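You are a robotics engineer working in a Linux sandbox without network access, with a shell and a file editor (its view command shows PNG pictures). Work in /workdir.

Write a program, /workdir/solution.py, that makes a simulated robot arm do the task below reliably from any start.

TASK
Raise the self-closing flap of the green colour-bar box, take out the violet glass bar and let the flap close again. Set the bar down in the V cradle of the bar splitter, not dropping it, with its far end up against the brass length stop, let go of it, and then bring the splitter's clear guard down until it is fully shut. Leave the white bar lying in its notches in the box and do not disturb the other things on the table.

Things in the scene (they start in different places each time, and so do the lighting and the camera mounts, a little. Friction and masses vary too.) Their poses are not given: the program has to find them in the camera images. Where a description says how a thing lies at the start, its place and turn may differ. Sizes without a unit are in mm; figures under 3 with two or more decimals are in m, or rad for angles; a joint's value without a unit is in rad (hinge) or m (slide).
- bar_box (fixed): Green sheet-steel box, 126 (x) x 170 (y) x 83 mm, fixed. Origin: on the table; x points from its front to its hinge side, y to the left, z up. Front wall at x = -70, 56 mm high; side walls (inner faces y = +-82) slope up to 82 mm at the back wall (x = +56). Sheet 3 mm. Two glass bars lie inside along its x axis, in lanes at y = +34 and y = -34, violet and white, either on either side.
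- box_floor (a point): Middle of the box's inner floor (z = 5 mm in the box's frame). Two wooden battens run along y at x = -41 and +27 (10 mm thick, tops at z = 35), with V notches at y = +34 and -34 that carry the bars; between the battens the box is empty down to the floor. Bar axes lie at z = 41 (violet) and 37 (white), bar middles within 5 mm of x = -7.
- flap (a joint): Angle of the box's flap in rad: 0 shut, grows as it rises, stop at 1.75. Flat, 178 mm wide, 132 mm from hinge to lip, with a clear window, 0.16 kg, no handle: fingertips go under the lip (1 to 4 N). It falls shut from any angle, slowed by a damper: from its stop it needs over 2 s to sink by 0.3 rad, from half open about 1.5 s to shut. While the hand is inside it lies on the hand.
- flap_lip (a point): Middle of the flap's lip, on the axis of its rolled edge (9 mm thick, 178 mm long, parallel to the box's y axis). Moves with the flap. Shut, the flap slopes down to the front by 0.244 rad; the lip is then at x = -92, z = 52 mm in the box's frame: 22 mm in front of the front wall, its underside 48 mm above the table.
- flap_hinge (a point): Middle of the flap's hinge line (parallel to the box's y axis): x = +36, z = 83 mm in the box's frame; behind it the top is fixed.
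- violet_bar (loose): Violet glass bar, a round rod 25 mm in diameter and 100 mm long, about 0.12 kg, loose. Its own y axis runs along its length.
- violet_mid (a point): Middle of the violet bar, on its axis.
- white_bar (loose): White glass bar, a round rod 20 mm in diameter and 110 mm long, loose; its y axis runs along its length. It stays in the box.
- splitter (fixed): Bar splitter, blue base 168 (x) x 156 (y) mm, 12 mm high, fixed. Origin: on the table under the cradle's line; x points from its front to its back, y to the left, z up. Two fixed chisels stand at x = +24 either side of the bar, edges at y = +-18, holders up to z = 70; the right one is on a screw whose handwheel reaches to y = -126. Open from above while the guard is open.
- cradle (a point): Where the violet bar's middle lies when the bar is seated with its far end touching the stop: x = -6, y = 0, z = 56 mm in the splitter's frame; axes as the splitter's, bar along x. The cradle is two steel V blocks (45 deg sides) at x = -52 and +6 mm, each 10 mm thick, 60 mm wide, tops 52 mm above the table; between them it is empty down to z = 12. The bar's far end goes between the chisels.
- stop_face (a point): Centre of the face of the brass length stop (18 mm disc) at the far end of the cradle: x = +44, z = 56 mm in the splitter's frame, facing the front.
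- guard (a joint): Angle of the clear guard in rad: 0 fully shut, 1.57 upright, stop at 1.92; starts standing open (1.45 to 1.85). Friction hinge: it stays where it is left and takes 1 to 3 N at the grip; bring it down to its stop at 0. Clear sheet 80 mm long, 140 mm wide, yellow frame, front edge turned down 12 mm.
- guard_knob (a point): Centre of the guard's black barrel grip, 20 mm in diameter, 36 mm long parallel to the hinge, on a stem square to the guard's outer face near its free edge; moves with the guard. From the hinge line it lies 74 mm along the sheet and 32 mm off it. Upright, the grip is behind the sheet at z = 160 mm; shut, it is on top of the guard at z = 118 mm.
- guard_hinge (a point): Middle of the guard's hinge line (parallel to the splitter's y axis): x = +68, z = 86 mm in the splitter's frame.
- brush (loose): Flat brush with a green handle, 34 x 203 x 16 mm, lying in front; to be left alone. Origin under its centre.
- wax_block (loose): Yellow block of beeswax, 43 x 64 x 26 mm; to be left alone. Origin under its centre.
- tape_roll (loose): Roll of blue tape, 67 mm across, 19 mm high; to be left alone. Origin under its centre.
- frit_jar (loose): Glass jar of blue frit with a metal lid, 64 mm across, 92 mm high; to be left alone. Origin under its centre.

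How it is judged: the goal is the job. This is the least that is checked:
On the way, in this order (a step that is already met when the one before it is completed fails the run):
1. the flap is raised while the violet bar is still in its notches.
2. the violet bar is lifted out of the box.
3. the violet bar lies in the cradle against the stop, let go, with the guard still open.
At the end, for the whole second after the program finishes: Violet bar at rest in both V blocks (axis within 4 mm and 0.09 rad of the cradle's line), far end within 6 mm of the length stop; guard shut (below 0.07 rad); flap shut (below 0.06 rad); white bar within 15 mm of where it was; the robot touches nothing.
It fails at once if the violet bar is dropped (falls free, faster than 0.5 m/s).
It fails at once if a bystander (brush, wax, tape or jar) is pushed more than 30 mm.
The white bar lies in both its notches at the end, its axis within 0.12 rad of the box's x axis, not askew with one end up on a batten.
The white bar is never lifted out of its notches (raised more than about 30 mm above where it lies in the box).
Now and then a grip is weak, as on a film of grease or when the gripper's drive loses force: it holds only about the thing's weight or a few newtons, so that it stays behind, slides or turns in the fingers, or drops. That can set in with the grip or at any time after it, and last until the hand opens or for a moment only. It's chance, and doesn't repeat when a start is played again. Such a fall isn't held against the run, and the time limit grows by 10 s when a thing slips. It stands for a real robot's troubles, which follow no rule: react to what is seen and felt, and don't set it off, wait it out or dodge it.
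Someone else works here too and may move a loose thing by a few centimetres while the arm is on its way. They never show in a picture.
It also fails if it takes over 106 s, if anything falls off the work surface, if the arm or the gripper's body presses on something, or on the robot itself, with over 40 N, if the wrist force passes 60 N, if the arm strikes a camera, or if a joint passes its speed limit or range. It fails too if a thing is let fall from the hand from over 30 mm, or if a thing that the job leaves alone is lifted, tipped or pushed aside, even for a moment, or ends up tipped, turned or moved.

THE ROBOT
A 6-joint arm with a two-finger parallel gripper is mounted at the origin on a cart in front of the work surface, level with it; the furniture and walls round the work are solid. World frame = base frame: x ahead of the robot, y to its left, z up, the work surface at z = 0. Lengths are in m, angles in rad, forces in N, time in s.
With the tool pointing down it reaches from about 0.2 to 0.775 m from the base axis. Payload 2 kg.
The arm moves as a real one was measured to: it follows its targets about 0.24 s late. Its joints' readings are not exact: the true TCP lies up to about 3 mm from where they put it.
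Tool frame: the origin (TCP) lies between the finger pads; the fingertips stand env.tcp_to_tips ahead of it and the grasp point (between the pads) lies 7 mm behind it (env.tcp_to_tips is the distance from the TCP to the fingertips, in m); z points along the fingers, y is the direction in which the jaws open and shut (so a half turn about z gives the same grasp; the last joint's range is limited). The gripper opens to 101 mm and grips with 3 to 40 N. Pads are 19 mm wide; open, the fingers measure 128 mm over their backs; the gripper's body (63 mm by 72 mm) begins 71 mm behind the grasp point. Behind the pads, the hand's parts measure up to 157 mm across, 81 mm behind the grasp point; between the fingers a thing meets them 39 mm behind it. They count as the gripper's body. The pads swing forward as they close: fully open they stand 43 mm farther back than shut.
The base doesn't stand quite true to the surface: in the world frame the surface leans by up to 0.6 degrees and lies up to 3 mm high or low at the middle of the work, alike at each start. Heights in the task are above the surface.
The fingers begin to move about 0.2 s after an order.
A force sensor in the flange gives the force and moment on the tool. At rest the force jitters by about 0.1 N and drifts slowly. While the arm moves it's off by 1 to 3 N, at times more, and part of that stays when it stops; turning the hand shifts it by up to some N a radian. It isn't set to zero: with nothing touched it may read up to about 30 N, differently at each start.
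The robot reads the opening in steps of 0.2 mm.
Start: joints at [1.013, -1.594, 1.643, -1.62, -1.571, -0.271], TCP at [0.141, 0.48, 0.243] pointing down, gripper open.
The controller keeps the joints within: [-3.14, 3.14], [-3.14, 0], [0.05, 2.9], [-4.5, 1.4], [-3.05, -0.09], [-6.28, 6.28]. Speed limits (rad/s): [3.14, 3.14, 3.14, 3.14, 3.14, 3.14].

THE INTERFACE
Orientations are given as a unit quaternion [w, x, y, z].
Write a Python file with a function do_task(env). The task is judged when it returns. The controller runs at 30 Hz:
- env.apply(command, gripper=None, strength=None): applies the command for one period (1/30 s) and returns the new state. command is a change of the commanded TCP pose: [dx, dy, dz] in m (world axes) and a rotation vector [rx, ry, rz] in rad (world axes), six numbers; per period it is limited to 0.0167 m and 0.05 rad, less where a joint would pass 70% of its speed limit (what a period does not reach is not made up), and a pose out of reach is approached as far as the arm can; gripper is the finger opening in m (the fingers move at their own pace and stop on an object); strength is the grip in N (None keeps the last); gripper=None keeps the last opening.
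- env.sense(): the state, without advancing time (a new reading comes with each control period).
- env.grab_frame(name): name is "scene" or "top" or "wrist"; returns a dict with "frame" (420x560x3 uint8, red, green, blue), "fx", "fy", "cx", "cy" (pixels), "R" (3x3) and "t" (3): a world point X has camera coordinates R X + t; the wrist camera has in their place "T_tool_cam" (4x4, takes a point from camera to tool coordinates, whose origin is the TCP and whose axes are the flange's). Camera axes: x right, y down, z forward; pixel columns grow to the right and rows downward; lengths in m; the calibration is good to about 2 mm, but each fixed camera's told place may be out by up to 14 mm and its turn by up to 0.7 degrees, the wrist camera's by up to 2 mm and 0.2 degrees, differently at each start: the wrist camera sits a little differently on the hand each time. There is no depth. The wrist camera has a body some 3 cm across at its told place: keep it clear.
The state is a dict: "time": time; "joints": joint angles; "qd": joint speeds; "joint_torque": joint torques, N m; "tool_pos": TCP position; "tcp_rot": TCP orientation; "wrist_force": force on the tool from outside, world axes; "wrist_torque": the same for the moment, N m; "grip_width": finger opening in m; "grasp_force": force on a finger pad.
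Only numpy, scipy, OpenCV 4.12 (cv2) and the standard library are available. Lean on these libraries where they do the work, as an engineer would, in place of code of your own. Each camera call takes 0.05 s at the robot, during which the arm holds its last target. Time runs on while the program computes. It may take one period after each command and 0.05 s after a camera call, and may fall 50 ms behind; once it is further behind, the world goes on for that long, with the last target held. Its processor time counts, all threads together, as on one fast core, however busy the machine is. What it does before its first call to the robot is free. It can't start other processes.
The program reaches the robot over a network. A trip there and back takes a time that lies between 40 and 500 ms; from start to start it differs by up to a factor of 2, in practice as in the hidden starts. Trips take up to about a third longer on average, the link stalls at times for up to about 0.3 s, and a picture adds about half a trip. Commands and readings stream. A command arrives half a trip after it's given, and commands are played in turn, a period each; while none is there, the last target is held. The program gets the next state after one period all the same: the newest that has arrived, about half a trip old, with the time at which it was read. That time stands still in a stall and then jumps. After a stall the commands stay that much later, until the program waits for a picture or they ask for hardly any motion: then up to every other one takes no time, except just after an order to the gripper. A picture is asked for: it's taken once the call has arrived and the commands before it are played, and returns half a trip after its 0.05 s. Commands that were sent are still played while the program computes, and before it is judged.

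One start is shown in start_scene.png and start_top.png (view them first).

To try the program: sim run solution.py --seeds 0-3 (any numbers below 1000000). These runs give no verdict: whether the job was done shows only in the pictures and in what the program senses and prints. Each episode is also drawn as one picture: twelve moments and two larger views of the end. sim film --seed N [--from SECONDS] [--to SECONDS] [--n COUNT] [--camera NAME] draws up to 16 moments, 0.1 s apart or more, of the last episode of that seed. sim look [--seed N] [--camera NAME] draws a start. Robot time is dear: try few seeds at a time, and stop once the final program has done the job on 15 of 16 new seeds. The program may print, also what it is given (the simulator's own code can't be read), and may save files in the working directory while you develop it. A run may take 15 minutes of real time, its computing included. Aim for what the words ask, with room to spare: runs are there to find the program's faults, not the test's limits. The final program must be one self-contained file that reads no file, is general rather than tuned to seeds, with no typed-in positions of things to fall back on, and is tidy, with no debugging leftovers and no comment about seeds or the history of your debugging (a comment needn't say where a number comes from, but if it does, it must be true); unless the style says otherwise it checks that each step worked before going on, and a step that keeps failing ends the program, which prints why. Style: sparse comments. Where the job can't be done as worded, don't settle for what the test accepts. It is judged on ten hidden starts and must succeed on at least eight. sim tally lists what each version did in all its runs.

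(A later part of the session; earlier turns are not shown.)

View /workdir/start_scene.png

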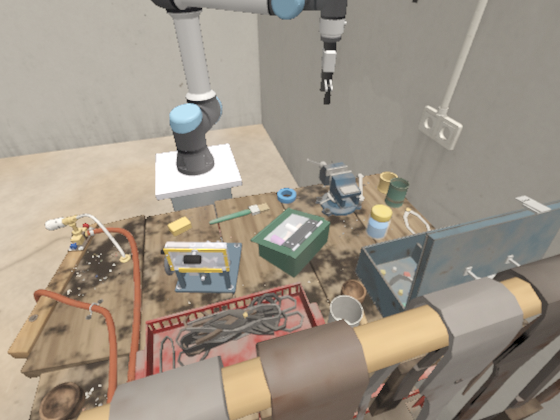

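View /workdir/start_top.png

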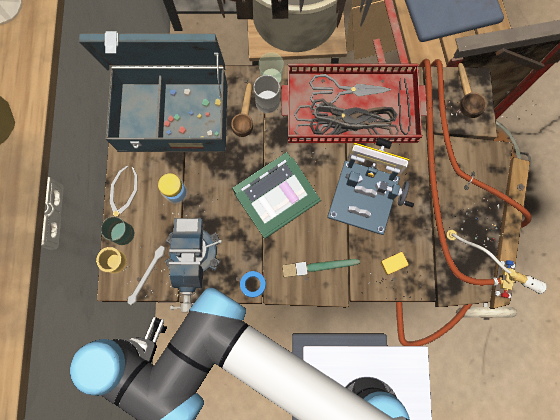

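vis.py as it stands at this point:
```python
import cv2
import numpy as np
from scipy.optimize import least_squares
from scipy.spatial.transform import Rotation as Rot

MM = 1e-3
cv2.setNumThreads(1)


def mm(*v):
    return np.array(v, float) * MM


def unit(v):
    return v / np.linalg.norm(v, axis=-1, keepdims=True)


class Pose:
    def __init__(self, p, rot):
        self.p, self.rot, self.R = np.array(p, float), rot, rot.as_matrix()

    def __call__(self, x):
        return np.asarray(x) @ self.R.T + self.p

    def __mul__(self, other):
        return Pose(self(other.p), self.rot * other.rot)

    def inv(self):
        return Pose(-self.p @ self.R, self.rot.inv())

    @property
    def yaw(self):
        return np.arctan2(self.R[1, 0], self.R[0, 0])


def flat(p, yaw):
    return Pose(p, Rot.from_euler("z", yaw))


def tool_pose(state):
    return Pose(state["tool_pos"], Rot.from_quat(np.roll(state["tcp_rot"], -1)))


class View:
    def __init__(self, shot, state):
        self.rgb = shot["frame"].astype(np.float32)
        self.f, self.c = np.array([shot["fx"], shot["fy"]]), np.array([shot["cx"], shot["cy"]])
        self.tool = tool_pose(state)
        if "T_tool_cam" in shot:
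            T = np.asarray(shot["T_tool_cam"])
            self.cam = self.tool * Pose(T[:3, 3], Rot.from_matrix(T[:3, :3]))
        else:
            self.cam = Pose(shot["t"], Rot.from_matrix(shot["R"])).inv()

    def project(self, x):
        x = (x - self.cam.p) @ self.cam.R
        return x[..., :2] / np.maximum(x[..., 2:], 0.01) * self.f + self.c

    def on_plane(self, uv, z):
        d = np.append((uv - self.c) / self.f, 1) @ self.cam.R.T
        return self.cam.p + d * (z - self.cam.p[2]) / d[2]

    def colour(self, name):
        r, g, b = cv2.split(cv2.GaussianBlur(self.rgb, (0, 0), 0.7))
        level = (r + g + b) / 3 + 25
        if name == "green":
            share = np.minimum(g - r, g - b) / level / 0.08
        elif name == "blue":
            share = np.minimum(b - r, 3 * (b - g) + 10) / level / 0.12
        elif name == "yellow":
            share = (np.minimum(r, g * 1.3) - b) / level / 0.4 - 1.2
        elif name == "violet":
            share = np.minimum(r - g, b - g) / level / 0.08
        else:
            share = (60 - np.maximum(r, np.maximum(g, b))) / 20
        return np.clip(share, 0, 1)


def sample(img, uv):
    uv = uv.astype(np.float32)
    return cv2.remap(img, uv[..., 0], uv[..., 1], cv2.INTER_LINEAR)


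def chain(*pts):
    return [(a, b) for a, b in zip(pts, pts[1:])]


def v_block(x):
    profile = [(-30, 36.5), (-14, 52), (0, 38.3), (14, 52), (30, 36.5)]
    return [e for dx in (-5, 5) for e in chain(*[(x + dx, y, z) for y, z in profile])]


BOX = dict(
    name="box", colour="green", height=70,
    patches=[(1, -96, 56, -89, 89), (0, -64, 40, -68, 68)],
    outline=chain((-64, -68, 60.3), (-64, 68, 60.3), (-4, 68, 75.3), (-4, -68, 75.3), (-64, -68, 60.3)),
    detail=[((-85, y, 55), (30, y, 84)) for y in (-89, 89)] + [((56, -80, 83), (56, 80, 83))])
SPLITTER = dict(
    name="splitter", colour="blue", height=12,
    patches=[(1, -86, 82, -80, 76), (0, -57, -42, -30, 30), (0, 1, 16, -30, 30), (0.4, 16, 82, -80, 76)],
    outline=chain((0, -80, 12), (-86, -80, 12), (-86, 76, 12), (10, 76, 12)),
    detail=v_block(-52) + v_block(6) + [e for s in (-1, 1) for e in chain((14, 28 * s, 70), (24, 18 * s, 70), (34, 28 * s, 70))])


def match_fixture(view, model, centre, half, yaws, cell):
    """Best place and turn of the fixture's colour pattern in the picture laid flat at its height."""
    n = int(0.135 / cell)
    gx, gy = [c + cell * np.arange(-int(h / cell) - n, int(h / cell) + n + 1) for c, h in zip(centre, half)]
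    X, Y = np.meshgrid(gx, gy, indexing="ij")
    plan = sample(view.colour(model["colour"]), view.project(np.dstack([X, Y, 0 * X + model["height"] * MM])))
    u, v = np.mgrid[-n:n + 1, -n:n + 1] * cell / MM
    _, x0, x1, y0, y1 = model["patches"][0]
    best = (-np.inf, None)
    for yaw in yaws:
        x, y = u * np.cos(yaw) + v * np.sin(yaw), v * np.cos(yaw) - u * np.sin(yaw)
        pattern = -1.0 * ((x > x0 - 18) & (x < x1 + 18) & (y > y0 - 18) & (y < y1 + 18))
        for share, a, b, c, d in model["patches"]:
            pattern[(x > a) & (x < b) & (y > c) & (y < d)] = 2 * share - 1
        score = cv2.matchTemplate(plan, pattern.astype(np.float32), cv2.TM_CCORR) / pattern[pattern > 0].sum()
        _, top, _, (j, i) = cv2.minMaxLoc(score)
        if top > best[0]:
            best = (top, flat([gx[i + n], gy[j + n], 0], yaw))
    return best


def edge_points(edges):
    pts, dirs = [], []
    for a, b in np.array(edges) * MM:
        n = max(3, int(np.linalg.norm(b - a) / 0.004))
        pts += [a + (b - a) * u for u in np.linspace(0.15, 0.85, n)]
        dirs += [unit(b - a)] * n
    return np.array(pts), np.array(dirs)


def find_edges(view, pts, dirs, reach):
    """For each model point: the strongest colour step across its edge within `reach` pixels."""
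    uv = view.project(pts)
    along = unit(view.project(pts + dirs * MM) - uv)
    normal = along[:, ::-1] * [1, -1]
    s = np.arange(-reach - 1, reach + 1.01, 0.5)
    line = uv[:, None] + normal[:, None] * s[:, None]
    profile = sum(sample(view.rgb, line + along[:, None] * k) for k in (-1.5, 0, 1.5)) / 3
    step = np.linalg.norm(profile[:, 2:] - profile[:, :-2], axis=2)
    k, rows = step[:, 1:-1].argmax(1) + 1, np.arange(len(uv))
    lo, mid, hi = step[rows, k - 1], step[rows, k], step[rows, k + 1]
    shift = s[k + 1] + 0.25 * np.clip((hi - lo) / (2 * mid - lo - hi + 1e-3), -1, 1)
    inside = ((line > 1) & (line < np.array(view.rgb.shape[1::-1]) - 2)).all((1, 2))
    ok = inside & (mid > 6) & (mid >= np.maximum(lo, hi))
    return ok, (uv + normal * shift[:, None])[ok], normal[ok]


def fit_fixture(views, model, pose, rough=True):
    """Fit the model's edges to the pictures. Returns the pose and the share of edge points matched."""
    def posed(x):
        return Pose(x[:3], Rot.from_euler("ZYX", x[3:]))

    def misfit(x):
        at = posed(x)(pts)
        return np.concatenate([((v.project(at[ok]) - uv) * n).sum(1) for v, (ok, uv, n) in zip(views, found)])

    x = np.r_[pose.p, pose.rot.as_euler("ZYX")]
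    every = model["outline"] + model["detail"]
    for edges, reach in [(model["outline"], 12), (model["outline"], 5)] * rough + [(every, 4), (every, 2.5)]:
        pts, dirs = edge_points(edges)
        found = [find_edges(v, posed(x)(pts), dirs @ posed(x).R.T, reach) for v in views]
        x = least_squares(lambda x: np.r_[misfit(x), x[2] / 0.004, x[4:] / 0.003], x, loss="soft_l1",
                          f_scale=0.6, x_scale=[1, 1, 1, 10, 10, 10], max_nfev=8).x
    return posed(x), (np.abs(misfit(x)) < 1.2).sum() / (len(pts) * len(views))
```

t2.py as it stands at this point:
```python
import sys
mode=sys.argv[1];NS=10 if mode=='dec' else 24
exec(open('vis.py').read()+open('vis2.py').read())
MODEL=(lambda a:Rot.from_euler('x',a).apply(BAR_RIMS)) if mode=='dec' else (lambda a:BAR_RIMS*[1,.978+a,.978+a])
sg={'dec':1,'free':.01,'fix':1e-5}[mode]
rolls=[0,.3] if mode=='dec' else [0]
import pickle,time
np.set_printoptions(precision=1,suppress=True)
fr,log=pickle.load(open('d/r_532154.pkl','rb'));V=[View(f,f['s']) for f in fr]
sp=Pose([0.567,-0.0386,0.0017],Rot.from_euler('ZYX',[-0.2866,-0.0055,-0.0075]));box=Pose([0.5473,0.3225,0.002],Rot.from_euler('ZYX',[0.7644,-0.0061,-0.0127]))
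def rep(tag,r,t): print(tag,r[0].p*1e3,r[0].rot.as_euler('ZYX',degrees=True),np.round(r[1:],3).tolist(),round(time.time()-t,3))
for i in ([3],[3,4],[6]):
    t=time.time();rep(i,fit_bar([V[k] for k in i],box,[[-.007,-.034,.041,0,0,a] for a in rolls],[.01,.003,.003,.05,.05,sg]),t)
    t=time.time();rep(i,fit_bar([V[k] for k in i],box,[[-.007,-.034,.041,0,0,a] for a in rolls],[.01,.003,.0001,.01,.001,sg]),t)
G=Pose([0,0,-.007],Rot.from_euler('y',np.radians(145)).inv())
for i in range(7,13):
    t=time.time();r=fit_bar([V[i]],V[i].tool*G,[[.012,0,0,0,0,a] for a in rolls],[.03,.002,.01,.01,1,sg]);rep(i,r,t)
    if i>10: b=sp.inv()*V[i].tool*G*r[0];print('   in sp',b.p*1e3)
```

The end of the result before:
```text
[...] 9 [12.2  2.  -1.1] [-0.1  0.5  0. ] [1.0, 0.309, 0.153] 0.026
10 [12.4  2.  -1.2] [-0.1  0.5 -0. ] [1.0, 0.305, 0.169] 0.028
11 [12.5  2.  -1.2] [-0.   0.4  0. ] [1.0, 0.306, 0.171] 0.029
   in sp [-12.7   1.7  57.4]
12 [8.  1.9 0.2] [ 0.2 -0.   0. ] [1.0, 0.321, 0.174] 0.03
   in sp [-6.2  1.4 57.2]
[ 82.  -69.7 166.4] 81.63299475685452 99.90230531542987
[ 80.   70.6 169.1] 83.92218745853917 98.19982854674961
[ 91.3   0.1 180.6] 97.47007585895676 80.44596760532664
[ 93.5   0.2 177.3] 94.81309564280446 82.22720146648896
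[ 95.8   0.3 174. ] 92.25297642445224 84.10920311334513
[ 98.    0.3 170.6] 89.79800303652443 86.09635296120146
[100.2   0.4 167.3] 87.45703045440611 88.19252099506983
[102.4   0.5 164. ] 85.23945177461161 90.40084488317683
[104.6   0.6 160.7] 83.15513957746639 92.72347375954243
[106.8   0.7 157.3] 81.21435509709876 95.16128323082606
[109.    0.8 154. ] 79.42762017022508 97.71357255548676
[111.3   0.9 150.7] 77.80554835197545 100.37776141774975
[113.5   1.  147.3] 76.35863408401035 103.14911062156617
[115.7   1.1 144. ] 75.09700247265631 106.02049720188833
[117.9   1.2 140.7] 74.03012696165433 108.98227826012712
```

```bash
cd /workdir; cat > solution.py <<'E'
"""Take the violet bar from the flap box, seat it in the splitter and shut the guard.

Poses are in metres; the models and the waypoints given to mm() are in millimetres, in the frame of
their fixture. The hand works leaning towards a fixture's front, with its camera underneath.
"""
import itertools

import cv2
import numpy as np
from scipy.optimize import least_squares
from scipy.spatial.transform import Rotation as Rot, Slerp

cv2.setNumThreads(1)

MM = 1e-3
RATE = 30
WORK_CENTRE, WORK_HALF = (0.52, 0.1), (0.22, 0.48)
BAR_OPENING, KNOB_OPENING = 0.040, 0.058
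CARRY_GRIP, LIGHT_GRIP = 20, 7
STIFFNESS = 10 / MM


class Failed(Exception):
    """The job cannot go on."""


class Retry(Exception):
    """The bar is not where it should be and has to be found again."""


# ---------------------------------------------------------------- geometry

def mm(*v):
    return np.array(v, float) * MM


def unit(v):
    return v / np.linalg.norm(v, axis=-1, keepdims=True)


class Pose:
    def __init__(self, p, rot=Rot.identity()):
        self.p, self.rot, self.R = np.array(p, float), rot, rot.as_matrix()

    def __call__(self, x):
        return np.asarray(x) @ self.R.T + self.p

    def __mul__(self, other):
        return Pose(self(other.p), self.rot * other.rot)

    def inv(self):
        return Pose(-self.p @ self.R, self.rot.inv())

    @property
    def yaw(self):
        return np.arctan2(self.R[1, 0], self.R[0, 0])

    @property
    def dip(self):
        """Angle of the x axis below the horizontal."""
        return np.arctan2(-self.R[2, 0], np.hypot(*self.R[:2, 0]))


def aimed(p, yaw=0.0, dip=0.0):
    return Pose(p, Rot.from_euler("ZY", [yaw, dip]))


def hand(frame, point, tilt, tool_point=mm(0, 0, -7)):
    """Tool pose that puts `tool_point` at `point`, the hand leaning `tilt` degrees towards -x."""
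    rot = Rot.from_euler("y", 180 - tilt, degrees=True)
    return frame * Pose(point - rot.apply(tool_point), rot)


def backed(pose, distance):
    return pose * Pose([0, 0, -distance])


def tool_pose(state):
    return Pose(state["tool_pos"], Rot.from_quat(np.roll(state["tcp_rot"], -1)))


# ---------------------------------------------------------------- models

def chain(*pts):
    return list(zip(pts, pts[1:]))


def v_block_edges(x):
    profile = [(-30, 36.5), (-14, 52), (0, 38.3), (14, 52), (30, 36.5)]
    return [e for dx in (-5, 5) for e in chain(*[(x + dx, y, z) for y, z in profile])]


# patches: (share of the colour, x0, x1, y0, y1); solids: (x0, x1, y0, y1, z0, z1)
BOX = dict(
    name="box", colour="green", height=70,
    patches=[(1, -96, 56, -89, 89), (0, -64, 40, -68, 68)],
    outline=chain((-64, -68, 60.3), (-64, 68, 60.3), (-4, 68, 75.3), (-4, -68, 75.3), (-64, -68, 60.3)),
    detail=[((-85, y, 55), (30, y, 84)) for y in (-89, 89)] + [((56, -80, 83), (56, 80, 83))],
    solids=[(-70, 56, -85, 85, 0, 60), (-97, -50, -89, 89, 47, 64), (-50, 56, -89, 89, 47, 87)],
    open_solids=[(-70, -67, -85, 85, 0, 56), (36, 56, -85, 85, 0, 87), (-70, 56, -85, 85, 0, 5),
                 (-46, -36, -82, 82, 0, 35), (22, 32, -82, 82, 0, 35)]
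    + [(x, x + 42, y, y + 3, 0, z) for y in (-85, 82) for x, z in ((-70, 64), (-28, 73), (14, 82))])
SPLITTER = dict(
    name="splitter", colour="blue", height=12,
    patches=[(1, -86, 82, -80, 76), (0, -57, -42, -30, 30), (0, 1, 16, -30, 30), (0.4, 16, 82, -80, 76)],
    outline=chain((0, -80, 12), (-86, -80, 12), (-86, 76, 12), (10, 76, 12)),
    detail=v_block_edges(-52) + v_block_edges(6)
    + [e for s in (-1, 1) for e in chain((14, 28 * s, 70), (24, 18 * s, 70), (34, 28 * s, 70))],
    solids=[(-86, 82, -80, 76, 0, 12), (-57, -47, -30, 30, 0, 52), (1, 11, -30, 30, 0, 52),
            (12, 36, 18, 64, 0, 70), (12, 36, -82, -18, 0, 70), (-10, 58, -126, -80, 20, 90),
            (44, 76, -66, 66, 0, 90), (45, 130, -72, 72, 80, 175)])
CRADLE = mm(-6, 0, 56)
LANES = (-34, 34)

# The bar shows ten facets in the pictures; its frame here has x along its length.
BAR_R, BAR_HALF = 0.0125, 0.05
BAR_RIMS = np.array([(x, BAR_R * np.cos(a), BAR_R * np.sin(a))
                     for x in (-BAR_HALF, BAR_HALF) for a in np.arange(10) * np.pi / 5])


def guard_point(angle, along, off, y=0):
    c, s = np.cos(angle), np.sin(angle)
    return mm(68 - along * c + off * s, y, 86 + along * s + off * c)


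def tips_ahead(opening):
    return np.interp(opening, [0, 0.025, 0.045, 0.07, 0.101], mm(10, 7, 3, -5, -33))


def hand_points(opening):
    """Points on the fingers, knuckles, body and camera, in the tool frame."""
    w, tip = opening / MM / 2, tips_ahead(opening) / MM
    blocks = [((-9.5, 0, 9.5), (w, w + 6, w + 12), tip - np.arange(0, 36, 4)),
              ((-13, 13), (w, w + 12, w + 23), tip - np.arange(42, 80, 9)),
              ((-36, 0, 36), (0, 18, 36), np.arange(-200, -77, 15.25)),
              ((64, 100), (0, 18), (-183, -147))]
    half = np.array([p for block in blocks for p in itertools.product(*block)]) * MM
    return np.vstack([half, half * [1, -1, 1]])


def clearance(points, obstacles):
    """Least distance from the points to the table and to the (frame, solids) obstacles."""
    least = np.inf
    for frame, solids in obstacles:
        local, solids = frame.inv()(points), np.array(solids) * MM
        out = np.maximum(solids[:, None, ::2] - local, local - solids[:, None, 1::2])
        distance = np.linalg.norm(np.maximum(out, 0), axis=2) + np.minimum(out.max(2), 0)
        least = min(least, distance.min(), local[:, 2].min())
    return least


# ---------------------------------------------------------------- vision

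def sample(img, uv):
    uv = np.array(uv, np.float32, ndmin=3)
    return cv2.remap(img, uv[..., 0], uv[..., 1], cv2.INTER_LINEAR)


class View:
    def __init__(self, shot, state):
        self.rgb = shot["frame"].astype(np.float32)
        self.f, self.c = np.array([shot["fx"], shot["fy"]]), np.array([shot["cx"], shot["cy"]])
        self.tool = tool_pose(state)
        if "T_tool_cam" in shot:
            T = np.asarray(shot["T_tool_cam"])
            self.cam = self.tool * Pose(T[:3, 3], Rot.from_matrix(T[:3, :3]))
        else:
            self.cam = Pose(shot["t"], Rot.from_matrix(shot["R"])).inv()

    def project(self, x):
        x = (x - self.cam.p) @ self.cam.R
        return x[..., :2] / np.maximum(x[..., 2:], 0.01) * self.f + self.c

    def on_plane(self, uv, z):
        rays = np.c_[(uv - self.c) / self.f, np.ones(len(uv))] @ self.cam.R.T
        return self.cam.p + rays * (z - self.cam.p[2]) / rays[:, 2:]

    def colour(self, name):
        """How far each pixel has the named colour, from 0 to 1."""
        r, g, b = cv2.split(cv2.GaussianBlur(self.rgb, (0, 0), 0.7))
        level = (r + g + b) / 3 + 25
        if name == "green":
            share = np.minimum(g - r, g - b) / level / 0.08
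        elif name == "blue":
            share = np.minimum(b - r, 3 * (b - g) + 10) / level / 0.12
        elif name == "yellow":
            share = (np.minimum(r, 1.3 * g) - b) / level / 0.4 - 1.2
        else:
            share = (65 - np.maximum(r, np.maximum(g, b))) / 20
        return np.clip(share, 0, 1)


def match_fixture(view, model, centre, half, yaws, cell):
    """Best place and turn of the fixture's colour pattern in the picture laid flat at its height."""
    n = int(0.135 / cell)
    gx, gy = [c + cell * np.arange(-int(h / cell) - n, int(h / cell) + n + 1) for c, h in zip(centre, half)]
    X, Y = np.meshgrid(gx, gy, indexing="ij")
    plan = sample(view.colour(model["colour"]), view.project(np.dstack([X, Y, 0 * X + model["height"] * MM])))
    u, v = np.mgrid[-n:n + 1, -n:n + 1] * cell / MM
    _, x0, x1, y0, y1 = model["patches"][0]
    best, pose = 0.3, None
    for yaw in yaws:
        x, y = u * np.cos(yaw) + v * np.sin(yaw), v * np.cos(yaw) - u * np.sin(yaw)
        pattern = -1.0 * ((x > x0 - 18) & (x < x1 + 18) & (y > y0 - 18) & (y < y1 + 18))
        for share, a, b, c, d in model["patches"]:
            pattern[(x > a) & (x < b) & (y > c) & (y < d)] = 2 * share - 1
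        scores = cv2.matchTemplate(plan, pattern.astype(np.float32), cv2.TM_CCORR) / pattern[pattern > 0].sum()
        _, score, _, (j, i) = cv2.minMaxLoc(scores)
        if score > best:
            best, pose = score, aimed([gx[i + n], gy[j + n], 0], yaw)
    if pose is None:
        raise Failed(f"cannot see the {model['name']}")
    return pose


def edge_points(edges):
    pts, dirs = [], []
    for a, b in np.array(edges) * MM:
        n = max(3, int(np.linalg.norm(b - a) / 0.004))
        pts += [a + (b - a) * u for u in np.linspace(0.15, 0.85, n)]
        dirs += [unit(b - a)] * n
    return np.array(pts), np.array(dirs)


def find_edges(view, pts, dirs, reach):
    """For each model point, the strongest colour step across its edge within `reach` pixels."""
    uv = view.project(pts)
    along = unit(view.project(pts + dirs * MM) - uv)
    normal = along[:, ::-1] * [1, -1]
    s = np.arange(-reach - 1, reach + 1.01, 0.5)
    line = uv[:, None] + normal[:, None] * s[:, None]
    profile = sum(sample(view.rgb, line + along[:, None] * k) for k in (-1.5, 0, 1.5)) / 3
    step = np.linalg.norm(profile[:, 2:] - profile[:, :-2], axis=2)
    k, rows = step[:, 1:-1].argmax(1) + 1, np.arange(len(uv))
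    lo, mid, hi = step[rows, k - 1], step[rows, k], step[rows, k + 1]
    shift = s[k + 1] + 0.25 * np.clip((hi - lo) / (np.abs(2 * mid - lo - hi) + 1e-3), -1, 1)
    inside = ((line > 1) & (line < np.array(view.rgb.shape[1::-1]) - 2)).all((1, 2))
    ok = inside & (mid > 6) & (mid >= np.maximum(lo, hi))
    return ok, (uv + normal * shift[:, None])[ok], normal[ok]


def fit_fixture(views, model, pose, rough=False):
    """Fit the model's edges to the pictures. Returns the pose and the share of edge points matched."""
    def posed(x):
        return Pose(x[:3], Rot.from_euler("ZYX", x[3:]))

    def misfit(x):
        at = posed(x)(pts)
        return np.concatenate([((v.project(at[ok]) - uv) * n).sum(1) for v, (ok, uv, n) in zip(views, found)])

    x = np.r_[pose.p, pose.rot.as_euler("ZYX")]
    every = model["outline"] + model["detail"]
    for edges, reach in [(model["outline"], 12), (model["outline"], 5)] * rough + [(every, 4), (every, 2.5)]:
        pts, dirs = edge_points(edges)
        found = [find_edges(v, posed(x)(pts), dirs @ posed(x).R.T, reach) for v in views]
        x = least_squares(lambda x: np.r_[misfit(x), x[2] / 0.004, x[4:] / 0.003], x, loss="soft_l1",
                          f_scale=0.6, x_scale=[1, 1, 1, 10, 10, 10], max_nfev=8).x
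    return posed(x), (np.abs(misfit(x)) < 1.2).sum() / (len(pts) * len(views))


def bar_outline(view):
    """Sub-pixel outline of the largest violet patch, or None."""
    r, g, b = cv2.split(cv2.GaussianBlur(view.rgb, (0, 0), 0.6))
    violet = (np.minimum(r, b) - g > 0.02 * (r + g + b) + 4).astype(np.uint8)
    violet = cv2.morphologyEx(violet, cv2.MORPH_OPEN, np.ones((5, 5), np.uint8))
    rim = max(cv2.findContours(violet, cv2.RETR_EXTERNAL, cv2.CHAIN_APPROX_NONE)[0], key=cv2.contourArea, default=None)
    if rim is None or cv2.contourArea(rim) < 250:
        return None
    rim = rim[:, 0].astype(float)
    normal = unit(np.roll(rim, -3, 0) - np.roll(rim, 3, 0) + 1e-6)[:, ::-1] * [-1, 1]
    s = np.arange(-3.5, 3.01, 0.25)
    across = sample((r + b) / 2 - g, rim[:, None] + normal[:, None] * s[:, None])
    fall = np.maximum(across[:, :-1] - across[:, 1:], 0) ** 2 + 1e-6
    edge = rim + normal * (fall @ (s[1:] - 0.125) / fall.sum(1))[:, None]
    return edge[::max(1, len(edge) // 120)]


def fit_bar(views, guesses, spread):
    """World pose of the bar whose silhouette best holds the violet outlines, or None if none does.

    `spread` is the doubt about each guess along its own axes: x, y, z, yaw, dip.
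    Outline points inside the silhouette count little, as part of the bar may be hidden.
    """
    seen = [(v, outline) for v in views if (outline := bar_outline(v)) is not None]
    if not seen:
        return None

    def outside(x, guess):
        rims, out = (guess * Pose(x[:3], Rot.from_euler("ZYX", x[3:])))(BAR_RIMS), []
        for view, outline in seen:
            uv = view.project(rims)
            hull = uv[cv2.convexHull(uv.astype(np.float32), returnPoints=False)[:, 0]]
            normal = unit(np.roll(hull, -1, 0) - hull)[:, ::-1] * [1, -1]
            out.append((outline @ normal.T - (hull * normal).sum(1)).max(1))
        return np.concatenate(out)

    def misfit(x, guess, soft):
        d = outside(x, guess)
        return np.r_[np.where(d > 0, d / (1 + d * d / 9) ** 0.25, soft * np.arctan(d / soft)), x[:5] / spread, x[5]]

    def solve(x, guess, soft):
        return least_squares(misfit, x, args=(guess, soft), x_scale=[1, 1, 1, 20, 20, 20], max_nfev=14), guess

    rough, guess = min((solve(np.full(6, 1e-3), g, 6) for g in guesses), key=lambda f: f[0].cost)
    x = min((solve(np.r_[rough.x[:5], roll], guess, 1)[0] for roll in (0.05, 0.35)), key=lambda f: f.cost).x
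    d = outside(x, guess)
    if (np.abs(d) < 2).mean() < 0.55 or (d > 3).mean() > 0.06:
        return None
    return guess * aimed(x[:3], x[3], x[4])


def bar_guesses(view):
    """Bar poses at a few heights that would lie under the violet patch."""
    guesses = []
    for z, dip in ((0.012, 0), (0.035, -0.4), (0.035, 0.4), (0.045, 0), (0.065, 0)):
        patch = view.on_plane(bar_outline(view), z)[:, :2]
        along = np.linalg.svd(patch - patch.mean(0))[2][0]
        along *= np.sign(along @ patch.mean(0))
        guesses.append(aimed([*patch.mean(0), z], np.arctan2(along[1], along[0]), dip))
    return guesses


def guard_angle(view, splitter):
    """The angle at which the guard's yellow free edge and black grip best match the picture."""
    yellow, dark = view.colour("yellow"), view.colour("dark")

    def mean(img, angle, spots):
        pts = np.array([guard_point(angle, *s) for s in spots])
        return sample(img, view.project(splitter(pts))).mean()

    def strip(along, off):
        return [(along, off, y) for y in (-60, -45, -30, 30, 45, 60)]

    barrel = [(74 + 7 * np.cos(a), 32 + 7 * np.sin(a), y) for a in np.arange(6) * np.pi / 3 for y in (-13, 13)]
    angles = np.arange(-0.15, 2.0, 0.01)
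    scores = np.array([mean(yellow, a, strip(79.5, 3.5)) - mean(yellow, a, strip(85, -3)) + mean(dark, a, barrel)
                       for a in angles])
    if scores.max() < 1.0:
        raise Failed("cannot see the guard")
    return angles[(scores > scores.max() - 0.15) & (np.abs(angles - angles[scores.argmax()]) < 0.1)].mean()


# ---------------------------------------------------------------- arm

class Arm:
    def __init__(self, env):
        self.env, self.state = env, env.sense()
        self.target = tool_pose(self.state)

    @property
    def force(self):
        return np.array(self.state["wrist_force"])

    @property
    def width(self):
        return self.state["grip_width"]

    def step(self, pose, **grip):
        turn = (pose.rot * self.target.rot.inv()).as_rotvec()
        self.state = self.env.apply(np.r_[pose.p - self.target.p, turn], **grip)
        self.target = pose

    def wait(self, seconds, **grip):
        for _ in range(max(1, round(seconds * RATE))):
            self.step(self.target, **grip)

    def move(self, *poses, speed=0.25, turn=1.0, limit=32, stop=None):
        """Run through the poses. Returns False if `stop()` or a force over `limit` cut it short."""
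        poses = [self.target, *poses]
        legs = [max(np.linalg.norm(b.p - a.p) / speed, (b.rot * a.rot.inv()).magnitude() / turn, 1e-4)
                for a, b in chain(*poses)]
        knots = np.r_[0, np.cumsum(legs)]
        pace = np.convolve(np.ones(int(np.ceil(knots[-1] * RATE))), np.hanning(12)[1:-1])
        times = np.minimum(np.cumsum(pace) / pace.sum(), 1) * knots[-1]
        rots = Slerp(knots, Rot.concatenate([p.rot for p in poses]))(times)
        places = np.column_stack([np.interp(times, knots, c) for c in np.array([p.p for p in poses]).T])
        rest, trail = self.force, [tool_pose(self.state)]
        for place, rot in zip(places, rots):
            self.step(Pose(place, rot))
            trail.append(tool_pose(self.state))
            if np.linalg.norm(self.force - rest) > limit:
                print(f"{self.state['time']:.1f} s: felt a knock, backing off")
                self.move(trail[max(0, len(trail) - 4)], limit=np.inf)
                return False
            if stop and stop():
                return False
        return True

    def travel(self, *poses, **pace):
        if not self.move(*poses, **pace):
            raise Failed("the way is blocked")

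    def settle(self):
        """Wait until the readings show the arm at its target, or at rest short of it."""
        for n in range(2 * RATE):
            self.wait(0)
            now = tool_pose(self.state)
            off = np.linalg.norm(now.p - self.target.p) + 0.2 * (now.rot * self.target.rot.inv()).magnitude()
            if n > 8 and off < 0.8 * MM or n > 22 and np.abs(self.state["qd"]).max() < 0.006:
                break
        if off > 6 * MM:
            self.target = now

    def grip(self, opening, strength=None):
        """Order the fingers and wait until they have stopped."""
        self.wait(0, gripper=opening, strength=strength)
        widths = []
        for n in range(2 * RATE):
            self.wait(0)
            widths.append(self.width)
            moved = abs(widths[0] - self.width) > 2 * MM
            if abs(self.width - opening) < MM or (moved or n > RATE) and n > 5 and np.ptp(widths[-5:]) < 0.5 * MM:
                break

    def press(self, direction, distance, tries):
        """Go `distance`, then on in small steps until something is felt. Returns the force left on it."""
        rest, felt = self.force, 0.0
        for _ in range(tries):
            self.move(Pose(direction * distance) * self.target, speed=0.015)
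            self.settle()
            felt, distance = (rest - self.force) @ direction, 1.2 * MM
            if felt > 2:
                break
        return felt

    def look(self, camera="wrist"):
        self.settle()
        shot = self.env.grab_frame(camera)
        self.state = self.env.sense()
        return View(shot, self.state)


# ---------------------------------------------------------------- the job

class Job:
    def __init__(self, env):
        self.arm = Arm(env)

    def say(self, text):
        print(f"{self.arm.state['time']:.1f} s: {text}")

    def run(self):
        bar = self.survey()
        for _ in range(5):
            try:
                bar = bar or self.find_bar()
                held = self.take_from_box(bar) if self.in_box(bar) else self.pick_up(bar)
                bar = self.seat(held)
                if bar and self.seated(bar):
                    break
            except Retry as why:
                self.say(why)
                bar = None
        else:
            raise Failed("the bar could not be seated")
        self.shut_guard()
        self.check_flap()

    # ---- finding things

    def survey(self):
        """Measure both fixtures and return the violet bar as seen through the flap's window."""
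        arm = self.arm
        top = arm.look("top")
        yaws = np.radians(np.arange(-60, 81, 5))
        box, splitter = [match_fixture(top, m, WORK_CENTRE, WORK_HALF, yaws, 0.005) for m in (BOX, SPLITTER)]
        arm.travel(hand(box, mm(-100, 0, 260), 0))
        self.splitter, _ = self.measure(SPLITTER, splitter, mm(10, 0, 250), mm(-55, 0, 130))
        arm.travel(hand(self.splitter, mm(-90, 0, 210), 20))
        self.box, views = self.measure(BOX, box, mm(-15, 0, 200), mm(-85, 0, 125))
        bar = fit_bar(views, [self.box * Pose(mm(-7, y, 41)) for y in LANES], [0.01, 0.002, 0.0003, 0.02, 0.002])
        if bar is None:
            raise Failed("cannot see the violet bar in the box")
        self.white_lane = -np.sign(self.box.inv()(bar.p)[1]) * LANES[1]
        self.bar_views = views
        return bar

    def measure(self, model, pose, above, near):
        self.arm.travel(hand(pose, above, 0))
        views = [self.arm.look()]
        pose = match_fixture(views[0], model, pose.p, (0.045, 0.045), pose.yaw + np.radians(np.arange(-10, 11, 2.5)), 0.0025)
        pose, _ = fit_fixture(views, model, pose, rough=True)
        self.arm.travel(hand(pose, near, 33))
        views.append(self.arm.look())
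        pose, share = fit_fixture(views, model, pose)
        if share < 0.5:
            raise Failed(f"the {model['name']} does not match its pictures")
        self.say(f"{model['name']} at {np.round(pose.p / MM, 1)} mm, turned {pose.yaw:.3f}, {share:.0%} of edges matched")
        return pose, views

    def rise(self, height=0.21):
        target = self.arm.target
        self.arm.travel(Pose([*target.p[:2], max(height, target.p[2])], target.rot))

    def find_bar(self):
        """Search from above, then measure the bar from a second, nearer viewpoint."""
        arm = self.arm
        arm.wait(0, gripper=0.1)
        self.rise()
        middle = (self.box.p + self.splitter.p) / 2
        bench = aimed(middle, np.arctan2(middle[1], middle[0]))
        for x, y in ((-90, 0), (-90, -220), (-210, 0), (-60, 170), (20, 0)):
            arm.travel(hand(bench, mm(x, y, 250), 0))
            views = [arm.look()]
            if bar_outline(views[0]) is not None:
                break
        else:
            raise Failed("the violet bar is nowhere to be seen")
        spot = bar_guesses(views[0])[0].p * [1, 1, 0]
        for side in (70, -70):
            arm.travel(hand(aimed(spot, bench.yaw), mm(0, side, 195), 0))
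            views = [views[-1], arm.look()]
            if bar_outline(views[-1]) is not None:
                bar = fit_bar(views, bar_guesses(views[-1]), [0.05, 0.05, 0.03, 0.5, 0.5])
                if bar:
                    self.say(f"bar found at {np.round(bar.p / MM)} mm, dip {bar.dip:.2f}")
                    self.bar_views = views
                    return bar
        raise Retry("cannot make out how the bar lies")

    def in_box(self, bar):
        x, y, z = self.box.inv()(bar.p) / MM
        return -72 < x < 56 and abs(y) < 82 and z < 80 + 0.25 * x

    def in_hand(self, held):
        """The bar in the tool frame as the camera now sees it, or None if it has left the fingers."""
        view = self.arm.look()
        if not 0.019 < self.arm.width < 0.029:
            return None
        pads = Pose([0, 0, -0.005])
        for turns in ((0,), (-0.5, 0.5, 1.0, 1.5)):
            guesses = [view.tool * pads * aimed([0, 0, 0], 0, a) * pads.inv() * held for a in turns]
            bar = fit_bar([view], guesses, [0.02, 0.003, 0.004, 0.01, 0.7])
            if bar:
                return view.tool.inv() * bar
        raise Failed("cannot see how the bar lies in the fingers")

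    # ---- taking the bar

    def plan_grasp(self, bar, obstacles, tilts, facing, spread):
        """The tool pose and opening that take the bar with most room, near the spot that suits the cradle."""
        best, plan = -np.inf, None
        shapes = {w: np.vstack([hand_points(2 * BAR_R)] + [hand_points(w) - mm(0, 0, d) for d in (0, 20, 40)])
                  for w in (BAR_OPENING, 0.033)}
        for axis in (aimed(bar.p, bar.yaw, bar.dip), aimed(bar.p, bar.yaw + np.pi, -bar.dip)):
            for tilt, along, depth, opening in itertools.product(tilts, (-17, -14, -21, -25, -8, 0), (11.5, 9), shapes):
                cost = (0.3 * abs(along + 17) + 0.6 * (11.5 - depth) + 0.04 * abs(tilt - tilts[0])
                        + (opening < BAR_OPENING) + 1 - np.cos(axis.yaw - facing))
                lean = tilt + np.degrees(axis.dip)
                if 5 - cost < best or not -25 < lean < 52 or np.cos(axis.yaw - facing) < np.cos(spread):
                    continue
                tool = hand(axis, mm(along, 0, 0), tilt, [0, 0, tips_ahead(2 * BAR_R) - depth * MM])
                room = clearance(tool(shapes[opening]), obstacles) / MM
                if room > 1 and min(room, 5) - cost > best:
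                    best, plan = min(room, 5) - cost, (tool, opening, axis)
        return plan

    def under_lip(self, y, slope, overlap, gap=0.0):
        """Fingers reaching `overlap` mm under the lip of the flap, which stands `slope` degrees above level."""
        tilt = np.interp(slope, [0, 77], [50, 35])
        a, b = np.radians([tilt, slope])
        lip = mm(36 - 131.7 * np.cos(b), y, 83 + 131.7 * np.sin(b))
        corner = lip + overlap * mm(np.sin(a), 0, -np.cos(a)) - (4.5 + gap) * mm(np.cos(a), 0, np.sin(a))
        return hand(self.box, corner, tilt, [-0.012, 0, tips_ahead(BAR_OPENING)])

    def raise_flap(self, y):
        """Lift the flap almost to its stop and return a picture taken while it is held there."""
        arm = self.arm
        arm.wait(0, gripper=BAR_OPENING)
        for _ in range(2):
            arm.travel(hand(self.box, mm(-140, y, 120), 40), self.under_lip(y, -14, -15, 4.5), speed=0.18)
            arm.travel(self.under_lip(y, -14, 24, 4.5), speed=0.08)
            arm.wait(0.25)
            # Drawing the fingers outwards as they start to lift keeps the lip from wedging on them.
            arm.travel(self.under_lip(y, -5, 15), speed=0.06)
            arm.travel(*[self.under_lip(y, s, np.interp(s, [0, 35], [15, 19])) for s in np.linspace(0, 76, 12)], speed=0.14)
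            view = arm.look()
            rim = np.array([mm(13, y + dy, 192) for dy in (-50, -46, -8, 0, 8, 46, 50)])
            if sample(view.colour("green"), view.project(self.box(rim))).mean() > 0.6:
                self.say("flap raised")
                return view
        raise Failed("the flap does not come up")

    def take_from_box(self, bar):
        """Raise the flap, dive in before it sinks and draw the bar out, near end first."""
        arm, box = self.arm, self.box
        local = box.inv() * bar
        near_end = min(local(mm(-50, 0, 0)), local(mm(50, 0, 0)), key=lambda p: p[0]) / MM
        lift_at = np.clip(local.p[1] / MM, -40, 40) if near_end[0] > -70 else -45 * np.sign(near_end[1])
        view = self.raise_flap(lift_at)
        doubt = [0.005, 0.003, 0.002, 0.05, 0.05]
        bar = fit_bar(self.bar_views + [view], [bar], doubt) or fit_bar([view], [bar], np.multiply(doubt, 3))
        white = (-67, 53, self.white_lane - 10, self.white_lane + 10, 27, 47)
        obstacles = [(box, BOX["open_solids"] + [white])]
        plan = bar and self.plan_grasp(bar, obstacles, (35, 25, 45), box.yaw, 0.7)
        if not plan:
            arm.travel(hand(box, mm(-150, lift_at, 200), 35))
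            raise Retry("no way to grasp the bar in the box")
        grasp, opening, bar = plan
        arm.wait(0, gripper=opening, strength=CARRY_GRIP)
        way = [Pose(box.R @ mm(-8, 0, 88)) * grasp]
        for _ in range(3):
            held, local = grasp.inv() * bar, box.inv() * bar
            x, y, z = local.p / MM
            y = np.clip(y, -38, 38)
            lifted, clear, out = [box * aimed(mm(min(x, -5) + dx, y, max(67, z + 10) + dz), 0, 0.2) * held.inv()
                                  for dx, dz in ((-3, 0), (-52, 13), (-160, 36))]
            low = Pose(mm(0, 0, 7)) * grasp
            arm.move(*way, Pose(box.R @ mm(-4, 0, 20)) * grasp, speed=0.18)
            if not arm.move(grasp, speed=0.08, limit=15):
                break
            arm.settle()
            arm.grip(0.01)
            arm.move(low, lifted, speed=0.07, turn=0.5)
            now = self.in_hand(held)
            if now and np.linalg.norm((held.inv() * now)(mm(50, 0, 0)) - mm(50, 0, 0)) < 8 * MM:
                arm.move(clear, out)
                self.say("bar out of the box")
                return now
            self.say("the bar slipped while being lifted")
            if now:
                arm.move(low, grasp, speed=0.06, turn=0.5, limit=15)
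                arm.settle()
            arm.grip(opening)
            arm.move(lifted, speed=0.08)
            bar = fit_bar([arm.look()], [bar], [0.01, 0.003, 0.001, 0.05, 0.02])
            plan = bar and self.plan_grasp(bar, obstacles, (35, 25, 45), box.yaw, 0.7)
            if not plan:
                break
            (grasp, opening, bar), way = plan, []
            arm.wait(0, gripper=opening)
        arm.travel(Pose(mm(0, 0, 12)) * lifted, out, speed=0.15)
        raise Retry("could not get the bar out of the box")

    def pick_up(self, bar):
        """Take the bar from wherever it lies in the open."""
        arm = self.arm
        obstacles = [(self.box, BOX["solids"]), (self.splitter, SPLITTER["solids"])]
        facing = np.arctan2(bar.p[1], bar.p[0])
        plan = self.plan_grasp(bar, obstacles, (15, 0, 35), facing, 2.0)
        if not plan:
            self.sweep(bar, obstacles, facing)
            raise Retry("pushed the bar clear")
        grasp, opening, bar = plan
        above = backed(grasp, 0.055)
        arm.wait(0, gripper=0.06, strength=CARRY_GRIP)
        arm.travel(Pose([*above.p[:2], max(above.p[2], arm.target.p[2])], above.rot))
        arm.travel(above, speed=0.2)
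        now = fit_bar([arm.look()], [bar], [0.01, 0.01, 0.0005, 0.2, 0.01])
        plan = now and np.linalg.norm(now.p - bar.p) < 0.015 and self.plan_grasp(now, obstacles, (15, 0, 35), bar.yaw, 0.5)
        if not plan:
            raise Retry("the bar has moved")
        grasp, opening, bar = plan
        arm.wait(0, gripper=opening)
        arm.move(backed(grasp, 0.03), backed(grasp, 0.012), speed=0.08, limit=12)
        arm.move(grasp, speed=0.025, limit=6)
        arm.settle()
        held = arm.target.inv() * bar
        arm.grip(0.01)
        low = arm.target
        arm.move(backed(low, 0.015), speed=0.06)
        now = self.in_hand(held)
        if not now or (held.inv() * now).rot.magnitude() > 0.12:
            if now:
                arm.move(low, speed=0.04, limit=10)
                arm.settle()
            arm.grip(opening)
            arm.travel(backed(low, 0.05), speed=0.1)
            raise Retry("the bar slipped while being picked up")
        arm.travel(backed(low, 0.05), speed=0.15)
        self.rise(0.125)
        return now

    def sweep(self, bar, obstacles, facing):
        """Roll a bar that lies against something away from it with the shut fingers."""
        axis = aimed(bar.p, bar.yaw + np.pi * (np.cos(bar.yaw - facing) < 0))
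        shape, tip = hand_points(0), [0, 0, tips_ahead(0)]
        for z, side in itertools.product((-6, 0, 4, 7), (-1, 1)):
            start, end = [hand(axis, mm(0, side * y, z), 0, tip) for y in (31, 2)]
            rolled = (axis * Pose(mm(0, -side * 24, 3)))(BAR_RIMS)
            if min(clearance(p, obstacles) for p in (start(shape), end(shape), rolled)) > 1.5 * MM:
                self.arm.wait(0, gripper=0)
                self.arm.travel(backed(start, 0.19 - start.p[2]), backed(start, 0.03))
                if self.arm.move(start, speed=0.04, limit=8):
                    self.arm.move(end, speed=0.025, limit=10)
                self.arm.settle()
                return
        raise Failed("the bar lies where the fingers cannot take it")

    # ---- seating the bar

    def seat(self, held):
        """Lay the bar in the cradle, slide it to the stop and let go. Returns the bar as then seen."""
        arm, splitter = self.arm, self.splitter
        front, above = [splitter * Pose(mm(x, 0, z)) * held.inv() for x, z in ((-110, 120), (-25, 120))]
        arm.move(front, above, speed=0.22, stop=lambda: arm.width < 0.018)
        held = self.in_hand(held)
        if not held:
            raise Retry("the bar was lost on the way")
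        tilt = np.degrees((splitter.inv() * arm.target * held).dip)
        if tilt > 9:
            held = self.lay_level(held)
        else:
            arm.move(*[splitter * Pose(mm(-12, 0, z)) * held.inv() for z in (95, 74)], speed=0.12)
        self.lower_and_slide(held)
        arm.grip(BAR_OPENING)
        arm.travel(Pose(splitter.R @ mm(-4, 0, 20)) * arm.target, hand(splitter, mm(-40, 0, 110), 35), speed=0.12)
        arm.wait(0, gripper=KNOB_OPENING)
        return fit_bar([arm.look()], [splitter * Pose(CRADLE)], [0.02, 0.003, 0.0003, 0.05, 0.01])

    def lay_level(self, held):
        """Swing a bar that has turned in the fingers back to level, using the rear V block as a fulcrum."""
        arm, splitter = self.arm, self.splitter
        self.say("the bar has turned in the fingers")
        pads = mm(0, 0, -5)
        to_far_end = 50 - held.inv()(pads)[0] / MM
        tool = splitter.inv() * arm.target
        axis = (tool * held).R[:, 0]
        dip, side = np.arctan2(-axis[2], axis[0]), tool(held.p)[1] - tool.p[1]

        def resting(dip, lift=0.0):
            overhang = np.interp(dip, [0, 0.8, 1.5], [36, 22, 13])
            up, along = np.array([np.sin(dip), 0, np.cos(dip)]), np.array([np.cos(dip), 0, -np.sin(dip)])
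            point = mm(1, 0, 38.3) + (BAR_R * np.hypot(1, np.cos(dip)) + lift) * up - (to_far_end - overhang) * MM * along
            return splitter * Pose(point - [0, side, 0] - tool.R @ pads, tool.rot)

        shape, solids = hand_points(2 * BAR_R), [(splitter, SPLITTER["solids"])]
        path = list(itertools.takewhile(lambda p: clearance(p(shape), solids) > MM,
                                        [resting(d) for d in np.linspace(dip, 0.04, 12)]))
        if not path:
            raise Failed("the bar has turned too far in the fingers to be laid down")
        first = resting(dip, 3 * MM)
        arm.move(Pose(mm(0, 0, 20)) * first, first, speed=0.07, limit=12)
        arm.wait(0.2, strength=LIGHT_GRIP)
        arm.move(*path, speed=0.04, limit=20)
        held = self.in_hand(held * aimed([0, 0, 0], 0, -dip))
        if not held:
            raise Retry("the bar slid out of the fingers")
        return held

    def lower_and_slide(self, held):
        arm, splitter = self.arm, self.splitter
        shape, solids = hand_points(2 * BAR_R), [(splitter, SPLITTER["solids"])]

        def seated_at(x, z=0):
            return splitter * Pose(CRADLE + mm(x, 0, z)) * held.inv()

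        # A bar held off its usual spot is put down short of the stop, to be taken afresh.
        fits = [x for x in range(0, -30, -2) if clearance(seated_at(x)(shape), solids) > MM]
        if not fits:
            for z in range(0, 16, 2):
                if clearance(seated_at(-5, z)(shape), solids) > MM:
                    break
            arm.move(seated_at(-5, z), speed=0.03, limit=6)
            arm.settle()
            return
        start = max(fits[0] - 4, fits[-1])
        arm.move(seated_at(start, 3), speed=0.04, limit=12)
        arm.wait(0, strength=LIGHT_GRIP)
        arm.settle()
        up, ahead = splitter.R[:, 2], splitter.R[:, 0]
        felt = arm.press(-up, 3 * MM, 3)
        arm.move(Pose(up * max(felt - 1, 0) / STIFFNESS) * arm.target)
        if fits[0] == 0:
            arm.settle()
            pushed = arm.press(ahead, (0.7 - start) * MM, 3)
            self.say(f"set down with {felt:.1f} N, pushed to the stop with {pushed:.1f} N")

    def seated(self, bar):
        local = self.splitter.inv() * bar
        x, y, z = (local.p - CRADLE) / MM
        self.say(f"bar lies {-x:.1f} mm from the stop, {y:.1f} mm aside, turned {local.yaw:.3f}, dip {local.dip:.3f}")
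        return x > -2.5 and np.hypot(y, z) < 3 and np.hypot(local.yaw, local.dip) < 0.06

    # ---- closing up

    def shut_guard(self):
        """Hold the grip lightly by its ends, so that it can turn in the fingers, and swing it down."""
        arm, splitter = self.arm, self.splitter

        def on_knob(angle):
            return hand(splitter, guard_point(angle, 74, 32), 15)

        arm.travel(hand(splitter, mm(-30, 0, 205), 20))
        for attempt in range(5):
            arm.travel(hand(splitter, mm(55, 0, 220), 15))
            angle = guard_angle(arm.look(), splitter)
            self.say(f"guard at {angle:.3f} rad")
            if angle < 0.035:
                return
            if attempt == 4:
                raise Failed("the guard will not shut")
            arm.travel(backed(on_knob(angle), 0.04), speed=0.2)
            if arm.move(on_knob(angle), speed=0.07, limit=12):
                arm.settle()
                arm.grip(0.02, LIGHT_GRIP)
                swing = [on_knob(a) for a in np.linspace(angle, 0, 20)]
                if arm.move(*swing, speed=0.08, limit=22, stop=lambda: arm.width < 0.03):
                    arm.settle()
                    felt = arm.press(unit(on_knob(-0.01).p - on_knob(0).p), 2.5 * MM, 2)
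                    self.say(f"guard pressed home with {felt:.1f} N")
                arm.grip(KNOB_OPENING)
            arm.travel(backed(arm.target, 0.06), speed=0.15)

    def check_flap(self):
        self.arm.travel(hand(self.box, mm(-40, 0, 220), 10))
        pose, share = fit_fixture([self.arm.look()], BOX, self.box)
        if share < 0.6 or np.linalg.norm(pose.p - self.box.p) > 5 * MM:
            raise Failed("the flap does not look shut")
        self.say("flap shut, job done")


def do_task(env):
    try:
        Job(env).run()
    except Failed as why:
        print(f"stopped: {why}")
E
cat > t4.py <<'E'
from solution import *
import pickle,time
np.set_printoptions(precision=1,suppress=True)
fr,log=pickle.load(open('d/r_532154.pkl','rb'));V=[View(f,f['s']) for f in fr]
sp=Pose([0.567,-0.0386,0.0017],Rot.from_euler('ZYX',[-0.2866,-0.0055,-0.0075]));box=Pose([0.5473,0.3225,0.002],Rot.from_euler('ZYX',[0.7644,-0.0061,-0.0127]))
t=time.time();print(guard_angle(V[1],sp),time.time()-t)
t=time.time();bar=fit_bar(V[3:5],[box*Pose(mm(-7,y,41)) for y in LANES],[0.01, 0.002, 0.0003, 0.02, 0.002]);print((box.inv()*bar).p*1e3,time.time()-t)
t=time.time();b=fit_bar(V[3:5],bar_guesses(V[3]),[0.05, 0.05, 0.03, 0.5, 0.5]);print((box.inv()*b).p*1e3,time.time()-t)
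J=Job.__new__(Job)
for x in(-12,-7,-2):
  for y in LANES:
    t=time.time();g,o,b=J.plan_grasp(box*Pose(mm(x,y,41)),[(box,BOX['open_solids']+[(-67,53,-y-10,-y+10,27,47)])],(35,25,45),box.yaw,.7);h=g.inv()*b
    print(x,y,(b.inv()*g)(mm(0,0,-4.5))*1e3,np.degrees((b.inv()*g).dip),o,round(time.time()-t,3),clearance((sp*Pose(CRADLE)*h.inv())(hand_points(.025)),[(sp,SPLITTER['solids'])]))
for p in (mm(450,120,13),sp(mm(-20,89,12.5)),sp(mm(-20,110,12.5)),sp(mm(-12,0,56))):
    t=time.time();b=aimed(p,sp.yaw);r=J.plan_grasp(b,[(box,BOX['solids']),(sp,SPLITTER['solids'])],(15,0,35),0,2.);print(r and ((r[2].inv()*r[0]).p*1e3,np.degrees(r[0].dip),r[1]),time.time()-t)
L=max(log,key=lambda l:np.abs(l[2]['qd']).max());print(L[2]['time'],L[2]['qd'],L[2]['joints'])
E
python3 t4.py
```

```text
1.7150000000000016 0.03537130355834961
[ -4.5 -34.   40.7] 0.05090737342834473
[ -4.2 -34.4  38. ] 0.10387802124023438
-12 -34 [-8. -0. -0.] 34.99999999999999 0.04 0.047 0.0006225896920274132
-12 34 [-8.  0. -0.] 34.99999999999999 0.04 0.038 0.0006225896920271891
-7 -34 [-14.  -0.   0.] 34.99999999999999 0.04 0.008 0.0066219888748945644
-7 34 [-14.  -0.   0.] 34.99999999999999 0.04 0.008 0.0066219888748945644
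-2 -34 [-17.   0.  -0.] 34.99999999999999 0.04 0.002 0.009621969446352024
-2 34 [-17.  -0.  -0.] 34.99999999999999 0.04 0.003 0.009621969446352135
(array([-17.,   0.,  -2.]), np.float64(7.0167092985348775e-15), 0.04) 0.07208442687988281
None 0.08937501907348633
None 0.09044671058654785
(array([-15.8,   0. ,  -4.3]), np.float64(15.000000000000012), 0.04) 0.0024895668029785156
6.0083 [-0.  -0.5  1.5 -2.   0.  -0.1] [-0.3 -1.7  2.1 -2.3 -1.6 -3.1]
```

```bash
cd /workdir; python3 - <<'E'
s=open('solution.py').read()
def rep(a,b,n=1):
    global s
    assert s.count(a)==n,(a,s.count(a)); s=s.replace(a,b)
rep("to the table and to the (frame","to the (frame")
rep("least = min(least, distance.min(), local[:, 2].min())","least = min(least, distance.min())")
rep("CRADLE = mm(","TABLE = [(-999, 999, -999, 999, -99, 0)]\nCRADLE = mm(")
rep("(-17, -14, -21, -25, -8, 0)","(-17, -14.5, -12, -21, -25, -6, 0)")
rep("cost = (0.3 * abs(along + 17) + 0.6","cost = (0.3 * abs(along + 17) + 3 * (along > -12) + 0.6")
rep('''(self.splitter, SPLITTER["solids"])]
        facing''','''(self.splitter, SPLITTER["solids"]), (self.table, TABLE)]
        facing''')
rep('''        self.bar_views = views
        return bar

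    def measure''','''        self.bar_views = views
        self.table = Pose((self.box.p + self.splitter.p) / 2, Rot.concatenate([self.box.rot, self.splitter.rot]).mean())
        return bar

    def measure''')
rep('''        middle = (self.box.p + self.splitter.p) / 2
        bench = aimed(middle, np.arctan2(middle[1], middle[0]))
''','''        bench = aimed(self.table.p, np.arctan2(self.table.p[1], self.table.p[0]))
''')
rep('''                if bar:
                    self.say(f"bar found''','''                if bar:
                    x, y, z = self.table.inv()(bar.p)
                    if z < BAR_R + 4 * MM and abs(bar.dip) < 0.1:
                        bar = aimed(self.table([x, y, BAR_R]), bar.yaw)
                    self.say(f"bar found''')
rep('''                break
        if off > 6 * MM:
            self.target = now
''','''                break
        return off
''')
rep('''        self.settle()
        shot = self.env.grab_frame(camera)
        self.state = self.env.sense()
''','''        short = self.settle() > MM
        shot = self.env.grab_frame(camera)
        self.state = self.env.sense()
        if short:
            self.target = tool_pose(self.state)
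''')
rep('''            self.settle()
            felt, distance''','''            self.settle()
            self.wait(0.2)
            felt, distance''')
rep("self.arm.travel(hand(pose, near, 33))","self.arm.travel(hand(pose, near, 33), speed=0.17)")
open('solution.py','w').write(s)
E
python3 t4.py 2>&1 | head -10; cat solution.py rec.py > dev.py; sim run dev.py --seeds 0-1
```

```text
1.7150000000000016 0.04365944862365723
[ -4.5 -34.   40.7] 0.0548098087310791
[ -4.2 -34.4  38. ] 0.14669227600097656
-12 -34 [-12.  -0.  -0.] 34.99999999999999 0.04 0.047 0.004622015838826149
-12 34 [-12.   0.  -0.] 34.99999999999999 0.04 0.047 0.004622015838826149
-7 -34 [-14.5  -0.   -0. ] 34.99999999999999 0.04 0.009 0.007121984500154714
-7 34 [-14.5   0.    0. ] 34.99999999999999 0.04 0.008 0.007121984500154714
-2 -34 [-17.   0.  -0.] 34.99999999999999 0.04 0.003 0.009621969446352024
-2 34 [-17.  -0.  -0.] 34.99999999999999 0.04 0.003 0.009621969446352135
(array([-15.8,  -0. ,  -4.3]), np.float64(15.000000000000012), 0.04) 0.0028235912322998047
seed 0: ran (54.36 s, 0.19 s of it while the program computed)
  peaks (forces smoothed over 0.04 s; joint_speed as a share of its limit): {'wrist_N': 15.25, 'joint_speed': 0.49}
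  printed:
    8.2 s: splitter at [566.8 -38.4   2.1] mm, turned -0.286, 74% of edges matched
    13.6 s: box at [547.  322.2   2. ] mm, turned 0.765, 95% of edges matched
    19.2 s: flap raised
    25.0 s: bar out of the box
    33.9 s: set down with 9.6 N, pushed to the stop with 13.9 N
    36.3 s: bar lies -0.9 mm from the stop, 0.6 mm aside, turned 0.004, dip -0.002
    38.6 s: guard at 1.705 rad
    47.0 s: guard pressed home with -0.0 N
    50.0 s: guard at 0.020 rad
    52.9 s: flap shut, job done
    tag 532154
seed 1: ran (16.77 s, 0.09 s of it while the program computed)
  peaks (forces smoothed over 0.04 s; joint_speed as a share of its limit): {'wrist_N': 1.11, 'joint_speed': 0.49}
  printed:
    9.2 s: splitter at [592.4 -47.9   2.1] mm, turned -0.464, 79% of edges matched
    15.2 s: box at [589.6 259.3   1.5] mm, turned 0.946, 95% of edges matched
    stopped: cannot see the violet bar in the box
    tag 532154
seed 0 drawn, picture: /workdir/pics/film_5_0.png
seed 1 drawn, picture: /workdir/pics/film_5_1.png
2 run
```

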